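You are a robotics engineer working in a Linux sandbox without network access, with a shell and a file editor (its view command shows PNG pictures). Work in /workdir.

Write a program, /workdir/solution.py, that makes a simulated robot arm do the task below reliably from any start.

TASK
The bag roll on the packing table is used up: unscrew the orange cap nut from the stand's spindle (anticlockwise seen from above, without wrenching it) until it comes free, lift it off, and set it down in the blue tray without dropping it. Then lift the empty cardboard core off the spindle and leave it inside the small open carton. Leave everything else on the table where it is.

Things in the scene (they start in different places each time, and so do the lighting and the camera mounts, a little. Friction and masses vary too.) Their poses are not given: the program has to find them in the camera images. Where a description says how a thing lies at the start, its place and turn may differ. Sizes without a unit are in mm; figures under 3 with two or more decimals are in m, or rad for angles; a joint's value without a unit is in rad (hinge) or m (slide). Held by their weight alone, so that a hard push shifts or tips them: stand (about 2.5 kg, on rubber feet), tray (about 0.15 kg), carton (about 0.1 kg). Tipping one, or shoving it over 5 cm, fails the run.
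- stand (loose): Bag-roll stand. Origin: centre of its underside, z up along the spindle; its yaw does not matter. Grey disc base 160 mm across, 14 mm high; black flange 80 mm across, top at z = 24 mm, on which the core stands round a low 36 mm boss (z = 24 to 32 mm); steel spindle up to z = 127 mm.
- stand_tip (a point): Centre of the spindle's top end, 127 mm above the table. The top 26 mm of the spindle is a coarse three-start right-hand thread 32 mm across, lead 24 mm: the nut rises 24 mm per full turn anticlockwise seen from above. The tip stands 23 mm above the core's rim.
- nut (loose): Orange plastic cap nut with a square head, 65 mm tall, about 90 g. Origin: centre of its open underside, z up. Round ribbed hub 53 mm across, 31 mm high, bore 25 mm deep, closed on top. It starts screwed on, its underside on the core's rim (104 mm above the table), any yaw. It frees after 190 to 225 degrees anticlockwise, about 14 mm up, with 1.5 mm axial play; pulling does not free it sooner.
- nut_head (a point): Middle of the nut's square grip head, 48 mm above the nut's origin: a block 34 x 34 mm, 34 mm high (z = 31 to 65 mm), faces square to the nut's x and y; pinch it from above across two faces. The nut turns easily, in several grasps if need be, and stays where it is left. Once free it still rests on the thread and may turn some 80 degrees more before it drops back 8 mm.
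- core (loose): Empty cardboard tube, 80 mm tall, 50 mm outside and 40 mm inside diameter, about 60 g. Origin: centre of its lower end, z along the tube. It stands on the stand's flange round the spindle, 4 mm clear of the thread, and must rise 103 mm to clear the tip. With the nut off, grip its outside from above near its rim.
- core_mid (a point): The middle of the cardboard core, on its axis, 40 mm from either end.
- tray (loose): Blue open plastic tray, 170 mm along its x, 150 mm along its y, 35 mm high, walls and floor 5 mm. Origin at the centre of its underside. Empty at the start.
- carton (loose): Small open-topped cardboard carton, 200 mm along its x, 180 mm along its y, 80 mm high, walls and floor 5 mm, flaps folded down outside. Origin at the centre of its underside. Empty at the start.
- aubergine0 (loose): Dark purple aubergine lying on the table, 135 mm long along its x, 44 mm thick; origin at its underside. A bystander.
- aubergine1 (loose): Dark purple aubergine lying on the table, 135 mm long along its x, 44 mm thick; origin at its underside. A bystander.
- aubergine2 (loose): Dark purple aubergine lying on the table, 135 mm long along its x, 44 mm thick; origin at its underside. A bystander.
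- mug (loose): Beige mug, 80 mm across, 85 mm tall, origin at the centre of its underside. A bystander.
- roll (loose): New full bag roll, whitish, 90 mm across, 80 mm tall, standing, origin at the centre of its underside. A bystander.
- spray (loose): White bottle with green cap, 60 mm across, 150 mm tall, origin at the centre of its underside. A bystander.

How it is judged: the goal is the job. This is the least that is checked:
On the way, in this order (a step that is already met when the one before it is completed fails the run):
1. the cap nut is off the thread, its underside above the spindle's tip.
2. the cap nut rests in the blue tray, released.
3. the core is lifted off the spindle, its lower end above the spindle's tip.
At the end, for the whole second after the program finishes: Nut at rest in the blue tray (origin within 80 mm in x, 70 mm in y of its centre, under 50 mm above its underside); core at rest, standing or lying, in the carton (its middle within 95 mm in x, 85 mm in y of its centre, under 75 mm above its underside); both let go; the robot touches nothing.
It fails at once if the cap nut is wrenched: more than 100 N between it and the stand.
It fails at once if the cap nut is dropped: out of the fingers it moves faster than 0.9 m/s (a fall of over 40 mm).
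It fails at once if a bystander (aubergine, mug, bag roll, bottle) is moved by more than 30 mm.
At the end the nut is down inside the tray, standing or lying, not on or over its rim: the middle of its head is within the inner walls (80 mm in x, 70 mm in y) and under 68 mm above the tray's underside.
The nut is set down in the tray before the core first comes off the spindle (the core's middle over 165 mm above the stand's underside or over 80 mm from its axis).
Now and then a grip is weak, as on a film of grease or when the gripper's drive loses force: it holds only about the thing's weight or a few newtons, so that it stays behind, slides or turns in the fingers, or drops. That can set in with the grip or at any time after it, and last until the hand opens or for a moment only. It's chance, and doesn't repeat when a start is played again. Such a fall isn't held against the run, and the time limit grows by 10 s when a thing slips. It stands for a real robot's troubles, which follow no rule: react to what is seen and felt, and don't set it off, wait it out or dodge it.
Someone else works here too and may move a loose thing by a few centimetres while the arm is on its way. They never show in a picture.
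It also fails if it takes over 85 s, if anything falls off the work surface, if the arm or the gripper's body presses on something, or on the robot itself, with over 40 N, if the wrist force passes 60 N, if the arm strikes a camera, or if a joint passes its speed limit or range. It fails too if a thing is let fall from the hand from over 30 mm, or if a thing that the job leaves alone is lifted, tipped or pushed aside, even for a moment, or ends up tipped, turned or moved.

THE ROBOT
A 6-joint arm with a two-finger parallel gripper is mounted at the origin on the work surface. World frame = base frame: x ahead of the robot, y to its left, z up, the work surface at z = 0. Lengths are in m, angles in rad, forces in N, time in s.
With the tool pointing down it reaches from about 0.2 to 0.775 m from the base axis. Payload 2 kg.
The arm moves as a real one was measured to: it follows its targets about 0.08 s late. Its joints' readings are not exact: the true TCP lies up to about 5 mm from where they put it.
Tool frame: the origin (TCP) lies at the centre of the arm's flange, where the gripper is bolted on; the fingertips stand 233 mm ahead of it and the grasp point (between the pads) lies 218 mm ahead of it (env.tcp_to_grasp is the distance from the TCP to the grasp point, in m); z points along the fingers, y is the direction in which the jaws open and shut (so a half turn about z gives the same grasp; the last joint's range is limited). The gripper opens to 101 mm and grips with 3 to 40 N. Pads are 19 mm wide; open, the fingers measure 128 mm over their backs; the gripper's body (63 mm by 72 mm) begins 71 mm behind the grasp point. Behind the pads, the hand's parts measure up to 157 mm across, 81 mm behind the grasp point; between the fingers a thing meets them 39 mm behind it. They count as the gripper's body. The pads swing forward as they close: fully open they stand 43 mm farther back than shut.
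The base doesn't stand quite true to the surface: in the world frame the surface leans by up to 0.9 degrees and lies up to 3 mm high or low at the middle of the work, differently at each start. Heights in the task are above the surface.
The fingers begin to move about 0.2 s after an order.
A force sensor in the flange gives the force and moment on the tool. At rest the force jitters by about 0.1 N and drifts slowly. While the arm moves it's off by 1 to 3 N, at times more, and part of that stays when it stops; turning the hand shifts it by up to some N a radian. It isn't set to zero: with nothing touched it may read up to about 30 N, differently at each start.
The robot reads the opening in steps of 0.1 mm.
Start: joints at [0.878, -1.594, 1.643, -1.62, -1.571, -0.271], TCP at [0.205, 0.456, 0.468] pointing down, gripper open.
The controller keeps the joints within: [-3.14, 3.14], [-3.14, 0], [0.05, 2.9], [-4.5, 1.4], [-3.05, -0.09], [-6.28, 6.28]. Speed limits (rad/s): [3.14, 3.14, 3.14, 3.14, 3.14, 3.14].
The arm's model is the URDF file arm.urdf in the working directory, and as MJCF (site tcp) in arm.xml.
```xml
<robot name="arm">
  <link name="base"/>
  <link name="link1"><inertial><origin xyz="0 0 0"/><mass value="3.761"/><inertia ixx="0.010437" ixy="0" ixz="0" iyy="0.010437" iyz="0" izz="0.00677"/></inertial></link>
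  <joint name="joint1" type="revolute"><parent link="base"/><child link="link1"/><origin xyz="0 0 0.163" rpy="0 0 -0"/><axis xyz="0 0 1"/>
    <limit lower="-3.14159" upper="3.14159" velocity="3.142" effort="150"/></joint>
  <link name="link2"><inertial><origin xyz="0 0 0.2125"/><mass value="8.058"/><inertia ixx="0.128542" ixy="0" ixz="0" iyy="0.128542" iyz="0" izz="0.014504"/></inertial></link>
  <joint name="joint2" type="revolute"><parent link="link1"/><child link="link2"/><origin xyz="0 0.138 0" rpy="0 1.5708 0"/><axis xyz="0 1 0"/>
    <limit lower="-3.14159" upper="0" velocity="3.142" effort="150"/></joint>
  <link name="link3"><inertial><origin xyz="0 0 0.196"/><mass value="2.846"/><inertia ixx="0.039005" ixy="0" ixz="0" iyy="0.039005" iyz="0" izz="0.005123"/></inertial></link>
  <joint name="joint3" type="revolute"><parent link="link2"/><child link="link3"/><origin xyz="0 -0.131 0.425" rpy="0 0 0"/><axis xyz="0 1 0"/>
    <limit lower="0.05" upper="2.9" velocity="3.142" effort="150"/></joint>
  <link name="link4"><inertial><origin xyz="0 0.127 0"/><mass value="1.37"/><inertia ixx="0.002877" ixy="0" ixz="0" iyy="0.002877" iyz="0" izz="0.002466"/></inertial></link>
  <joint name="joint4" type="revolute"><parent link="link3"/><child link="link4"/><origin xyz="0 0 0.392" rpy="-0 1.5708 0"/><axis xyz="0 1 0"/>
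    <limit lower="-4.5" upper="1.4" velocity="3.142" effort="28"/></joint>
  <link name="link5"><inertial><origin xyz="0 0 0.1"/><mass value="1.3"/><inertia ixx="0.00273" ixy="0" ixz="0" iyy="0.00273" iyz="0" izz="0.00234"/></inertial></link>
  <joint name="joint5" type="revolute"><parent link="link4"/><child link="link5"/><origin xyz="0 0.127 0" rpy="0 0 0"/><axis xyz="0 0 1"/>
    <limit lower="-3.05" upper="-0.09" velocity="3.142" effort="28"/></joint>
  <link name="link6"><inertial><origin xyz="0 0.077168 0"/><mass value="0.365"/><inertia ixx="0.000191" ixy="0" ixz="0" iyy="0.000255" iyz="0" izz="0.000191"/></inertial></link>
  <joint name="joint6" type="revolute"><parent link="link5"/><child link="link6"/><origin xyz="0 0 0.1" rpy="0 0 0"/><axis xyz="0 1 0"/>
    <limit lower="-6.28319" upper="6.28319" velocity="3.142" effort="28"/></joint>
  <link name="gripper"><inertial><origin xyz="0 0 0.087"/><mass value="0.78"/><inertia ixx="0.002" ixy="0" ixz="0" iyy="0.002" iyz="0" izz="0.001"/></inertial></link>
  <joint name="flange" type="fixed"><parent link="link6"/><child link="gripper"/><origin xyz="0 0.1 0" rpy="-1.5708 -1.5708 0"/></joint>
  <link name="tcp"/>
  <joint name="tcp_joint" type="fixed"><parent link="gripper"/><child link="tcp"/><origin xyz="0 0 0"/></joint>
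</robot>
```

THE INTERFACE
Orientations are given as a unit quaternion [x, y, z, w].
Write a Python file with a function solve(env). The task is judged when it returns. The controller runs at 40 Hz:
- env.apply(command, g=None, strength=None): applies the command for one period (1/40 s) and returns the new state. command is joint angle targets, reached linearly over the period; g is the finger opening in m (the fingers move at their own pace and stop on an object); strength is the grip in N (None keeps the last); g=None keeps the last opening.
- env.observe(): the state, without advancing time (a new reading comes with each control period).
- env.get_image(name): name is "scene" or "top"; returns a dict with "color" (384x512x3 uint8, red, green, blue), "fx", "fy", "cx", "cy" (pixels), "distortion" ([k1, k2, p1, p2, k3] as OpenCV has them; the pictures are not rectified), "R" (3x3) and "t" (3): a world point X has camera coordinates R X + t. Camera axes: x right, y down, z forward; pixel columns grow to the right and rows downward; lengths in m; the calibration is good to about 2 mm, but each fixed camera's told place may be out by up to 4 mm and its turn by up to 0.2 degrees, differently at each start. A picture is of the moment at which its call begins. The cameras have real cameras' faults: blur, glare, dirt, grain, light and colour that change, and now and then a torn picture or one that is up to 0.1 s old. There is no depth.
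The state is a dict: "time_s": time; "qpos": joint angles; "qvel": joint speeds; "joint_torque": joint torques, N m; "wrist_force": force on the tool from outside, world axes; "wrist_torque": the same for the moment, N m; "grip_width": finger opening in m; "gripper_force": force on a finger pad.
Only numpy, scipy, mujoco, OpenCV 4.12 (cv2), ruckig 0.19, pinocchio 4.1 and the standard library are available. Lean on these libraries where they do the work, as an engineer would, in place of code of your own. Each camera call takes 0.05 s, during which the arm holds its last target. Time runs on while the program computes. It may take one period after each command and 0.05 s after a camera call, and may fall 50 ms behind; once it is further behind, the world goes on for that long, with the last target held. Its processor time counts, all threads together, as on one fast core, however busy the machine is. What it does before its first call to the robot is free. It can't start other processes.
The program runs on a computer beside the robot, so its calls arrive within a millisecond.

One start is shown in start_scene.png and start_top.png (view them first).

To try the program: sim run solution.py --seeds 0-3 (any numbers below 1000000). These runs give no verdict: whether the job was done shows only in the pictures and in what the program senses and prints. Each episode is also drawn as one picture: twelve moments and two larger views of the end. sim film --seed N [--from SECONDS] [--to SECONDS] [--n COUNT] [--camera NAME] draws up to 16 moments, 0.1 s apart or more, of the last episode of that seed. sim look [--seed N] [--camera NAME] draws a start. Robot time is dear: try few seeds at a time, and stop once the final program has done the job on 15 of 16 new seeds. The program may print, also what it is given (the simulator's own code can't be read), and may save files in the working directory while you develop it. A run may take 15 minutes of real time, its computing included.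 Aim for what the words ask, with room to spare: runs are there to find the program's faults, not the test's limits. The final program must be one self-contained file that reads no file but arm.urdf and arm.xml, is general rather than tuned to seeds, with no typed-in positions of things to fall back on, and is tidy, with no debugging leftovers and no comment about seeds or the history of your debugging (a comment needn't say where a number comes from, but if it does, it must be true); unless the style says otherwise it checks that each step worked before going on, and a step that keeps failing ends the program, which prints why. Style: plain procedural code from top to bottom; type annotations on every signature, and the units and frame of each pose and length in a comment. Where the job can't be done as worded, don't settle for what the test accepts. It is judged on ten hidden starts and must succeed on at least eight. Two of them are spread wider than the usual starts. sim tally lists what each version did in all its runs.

View /workdir/start_scene.png

View /workdir/start_top.png

```bash
cd /workdir; ls -la; cat arm.xml; sim --help; sim run --help; sim look --help; nproc; python -V
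```

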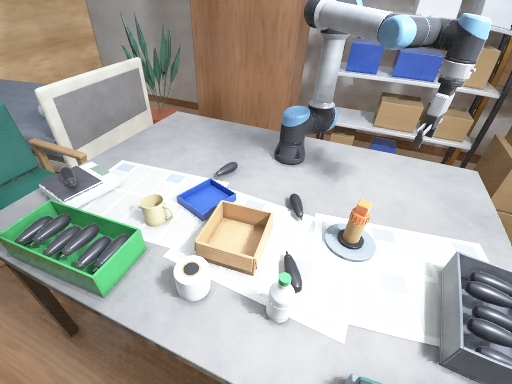

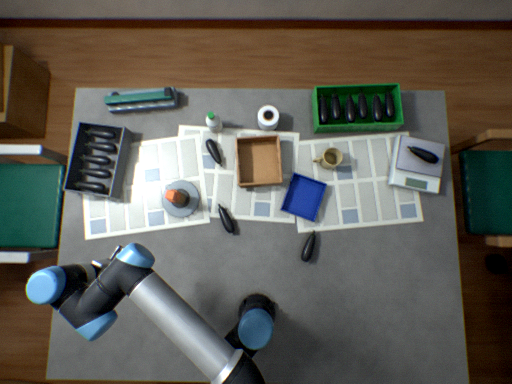

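```text
total 612
drwxr-xr-x  3 agent agent   4096 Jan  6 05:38 .
drwxr-xr-x 23 root  root    4096 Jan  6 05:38 ..
-rw-r--r--  1 agent agent   2849 Jan  1  1970 arm.urdf
-rw-r--r--  1 agent agent   1904 Jan  1  1970 arm.xml
drwxr-xr-x  2 agent agent   4096 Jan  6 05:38 pics
-rw-r--r--  1 agent agent 278214 Jan  1  1970 start_scene.png
-rw-r--r--  1 agent agent 326250 Jan  1  1970 start_top.png
<mujoco model="arm">
  <compiler angle="radian" eulerseq="XYZ"/>
  <worldbody>
    <body name="link1" pos="0 0 0.163" euler="0 0 -0">
      <joint name="joint1" axis="0 0 1" range="-3.14159 3.14159" armature="2.91"/>
      <inertial pos="0 0 0" mass="3.761" fullinertia="0.010437 0.010437 0.00677 0 0 0"/>
      <body name="link2" pos="0 0.138 0" euler="0 1.5708 0">
        <joint name="joint2" axis="0 1 0" range="-3.14159 0" armature="2.91"/>
        <inertial pos="0 0 0.2125" mass="8.058" fullinertia="0.128542 0.128542 0.014504 0 0 0"/>
        <body name="link3" pos="0 -0.131 0.425" euler="0 0 0">
          <joint name="joint3" axis="0 1 0" range="0.05 2.9" armature="2.58"/>
          <inertial pos="0 0 0.196" mass="2.846" fullinertia="0.039005 0.039005 0.005123 0 0 0"/>
          <body name="link4" pos="0 0 0.392" euler="-0 1.5708 0">
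            <joint name="joint4" axis="0 1 0" range="-4.5 1.4" armature="0.302"/>
            <inertial pos="0 0.127 0" mass="1.37" fullinertia="0.002877 0.002877 0.002466 0 0 0"/>
            <body name="link5" pos="0 0.127 0" euler="0 0 0">
              <joint name="joint5" axis="0 0 1" range="-3.05 -0.09" armature="0.297"/>
              <inertial pos="0 0 0.1" mass="1.3" fullinertia="0.00273 0.00273 0.00234 0 0 0"/>
              <body name="link6" pos="0 0 0.1" euler="0 0 0">
                <joint name="joint6" axis="0 1 0" range="-6.28319 6.28319" armature="0.292"/>
                <inertial pos="0 0.077168 0" mass="0.365" fullinertia="0.000191 0.000255 0.000191 0 0 0"/>
                <body name="gripper" pos="0 0.1 0" euler="-1.5708 -1.5708 0">
                  <inertial pos="0 0 0.087" mass="0.78" diaginertia="0.002 0.002 0.001"/>
                  <site name="tcp" pos="0 0 0"/>
                </body>
              </body>
            </body>
          </body>
        </body>
      </body>
    </body>
  </worldbody>
</mujoco>usage: sim [-h] {run,look,film,tally} ...

positional arguments:
  {run,look,film,tally}

options:
  -h, --help            show this help message and exit
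usage: sim run [-h] [--seeds SEEDS] [--film] program

positional arguments:
  program

options:
  -h, --help     show this help message and exit
  --seeds SEEDS
  --film
usage: sim look [-h] [--seed SEED] [--camera CAMERA]

options:
  -h, --help       show this help message and exit
  --seed SEED
  --camera CAMERA
4
Python 3.13.15
```

```bash
cd /workdir; mkdir -p dev data; sim look --seed 1; sim look --seed 2 --camera top; ls pics; sim tally
cat > dev/grab.py <<'E'
import numpy as np, pickle, time, os
def solve(env):
    s=env.observe()
    ims={n:[env.get_image(n) for _ in range(5)] for n in ('scene','top')}
    tag='%.6f'%ims['top'][0]['t'][0]
    pickle.dump((s,ims),open('/workdir/data/start_%d.pkl'%time.time_ns(),'wb'))
    print(s, env.tcp_to_grasp, [a for a in dir(env) if not a.startswith('_')])
    for n in ims: print(n,{k:v for k,v in ims[n][0].items() if k!='color'})
E
sim run dev/grab.py --seeds 0-1; ls data pics
```

```text
picture: /workdir/pics/look_1.png
picture: /workdir/pics/look_2.png
look_1.png
look_2.png
no runs yet
seed 0: ran (1.8 s)
  peaks (forces smoothed over 0.04 s; joint_speed as a share of its limit): {'wrist_N': 0.02, 'joint_speed': 0.0}
  printed:
    {'time_s': 0.0, 'qpos': array([ 0.877692, -1.5939  ,  1.643412, -1.6203  , -1.5708  , -0.271308]), 'qvel': array([ 7.78844769e-04, -3.33348656e-04, -8.93872409e-04, -8.28785094e-04,
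           -9.30452989e-04, -8.90816413e-06]), 'joint_torque': array([-2.33066630e-02, -2.16709913e+01, -2.24897539e+01, -2.39029685e+00,
           -4.21030849e-03,  1.91101336e-03]), 'wrist_force': array([ 2.52727066,  4.61621339, -7.71677078]), 'wrist_torque': array([ 0.10866648, -0.14453576, -0.05013664]), 'gripper_force': 0.0, 'grip_width': 0.10073700000000001} 0.2185 ['IKError', 'apply', 'get_image', 'observe', 'tcp_to_grasp']
    scene {'fx': 260.904, 'fy': 259.83200000000005, 'cx': 240.532, 'cy': 197.212, 'distortion': array([ 0.023, -0.038,  0.   ,  0.   ,  0.   ]), 'R': array([[-0.36499741,  0.93090186,  0.01409321],
           [ 0.60792138,  0.24977029, -0.75368853],
           [-0.70513012, -0.26652679, -0.65708065]]), 't': array([ 0.1989201 , -0.23462005,  1.30323404])}
    top {'fx': 293.384, 'fy': 293.432, 'cx': 256.524, 'cy': 185.292, 'distortion': array([-3.283e-02,  3.659e-02, -2.300e-04,  3.000e-05, -1.260e-02]), 'R': array([[-0.00589011, -0.9999625 , -0.00634806],
           [-0.98674069,  0.00684167, -0.1621604 ],
           [ 0.16219776,  0.00530874, -0.98674399]]), 't': array([-0.02203489,  0.54514168,  1.16764501])}
seed 1: ran (1.8 s)
  peaks (forces smoothed over 0.04 s; joint_speed as a share of its limit): {'wrist_N': 0.02, 'joint_speed': 0.0}
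  printed:
    {'time_s': 0.0, 'qpos': array([ 0.877704, -1.5939  ,  1.6434  , -1.6203  , -1.5708  , -0.271296]), 'qvel': array([-0.00038929,  0.00011987, -0.00143037,  0.00065707,  0.00078175,
            0.00081192]), 'joint_torque': array([-3.33616360e-01, -2.10556043e+01, -2.25280227e+01, -2.41524724e+00,
           -4.67777874e-03,  4.37431024e-03]), 'wrist_force': array([ 0.62079286, -4.57274382, -1.9945137 ]), 'wrist_torque': array([-0.04166696,  0.02325582, -0.05518805]), 'gripper_force': 0.0, 'grip_width': 0.10073700000000001} 0.2185 ['IKError', 'apply', 'get_image', 'observe', 'tcp_to_grasp']
    scene {'fx': 260.904, 'fy': 259.83200000000005, 'cx': 240.532, 'cy': 197.212, 'distortion': array([ 0.023, -0.038,  0.   ,  0.   ,  0.   ]), 'R': array([[-0.32096776,  0.94703696,  0.01003431],
           [ 0.59262358,  0.2090926 , -0.77786732],
           [-0.73876721, -0.24372377, -0.62834842]]), 't': array([ 0.16673356, -0.23232081,  1.28941589])}
    top {'fx': 293.384, 'fy': 293.432, 'cx': 256.524, 'cy': 185.292, 'distortion': array([-3.283e-02,  3.659e-02, -2.300e-04,  3.000e-05, -1.260e-02]), 'R': array([[-0.01999929, -0.99979843, -0.0017669 ],
           [-0.98715002,  0.02002645, -0.15853636],
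           [ 0.15853979, -0.00142642, -0.98735156]]), 't': array([-0.00154362,  0.54462605,  1.19137377])}
2 run
data:
start_1799214613293083994.pkl
start_1799214614206171838.pkl

pics:
look_1.png
look_2.png
```

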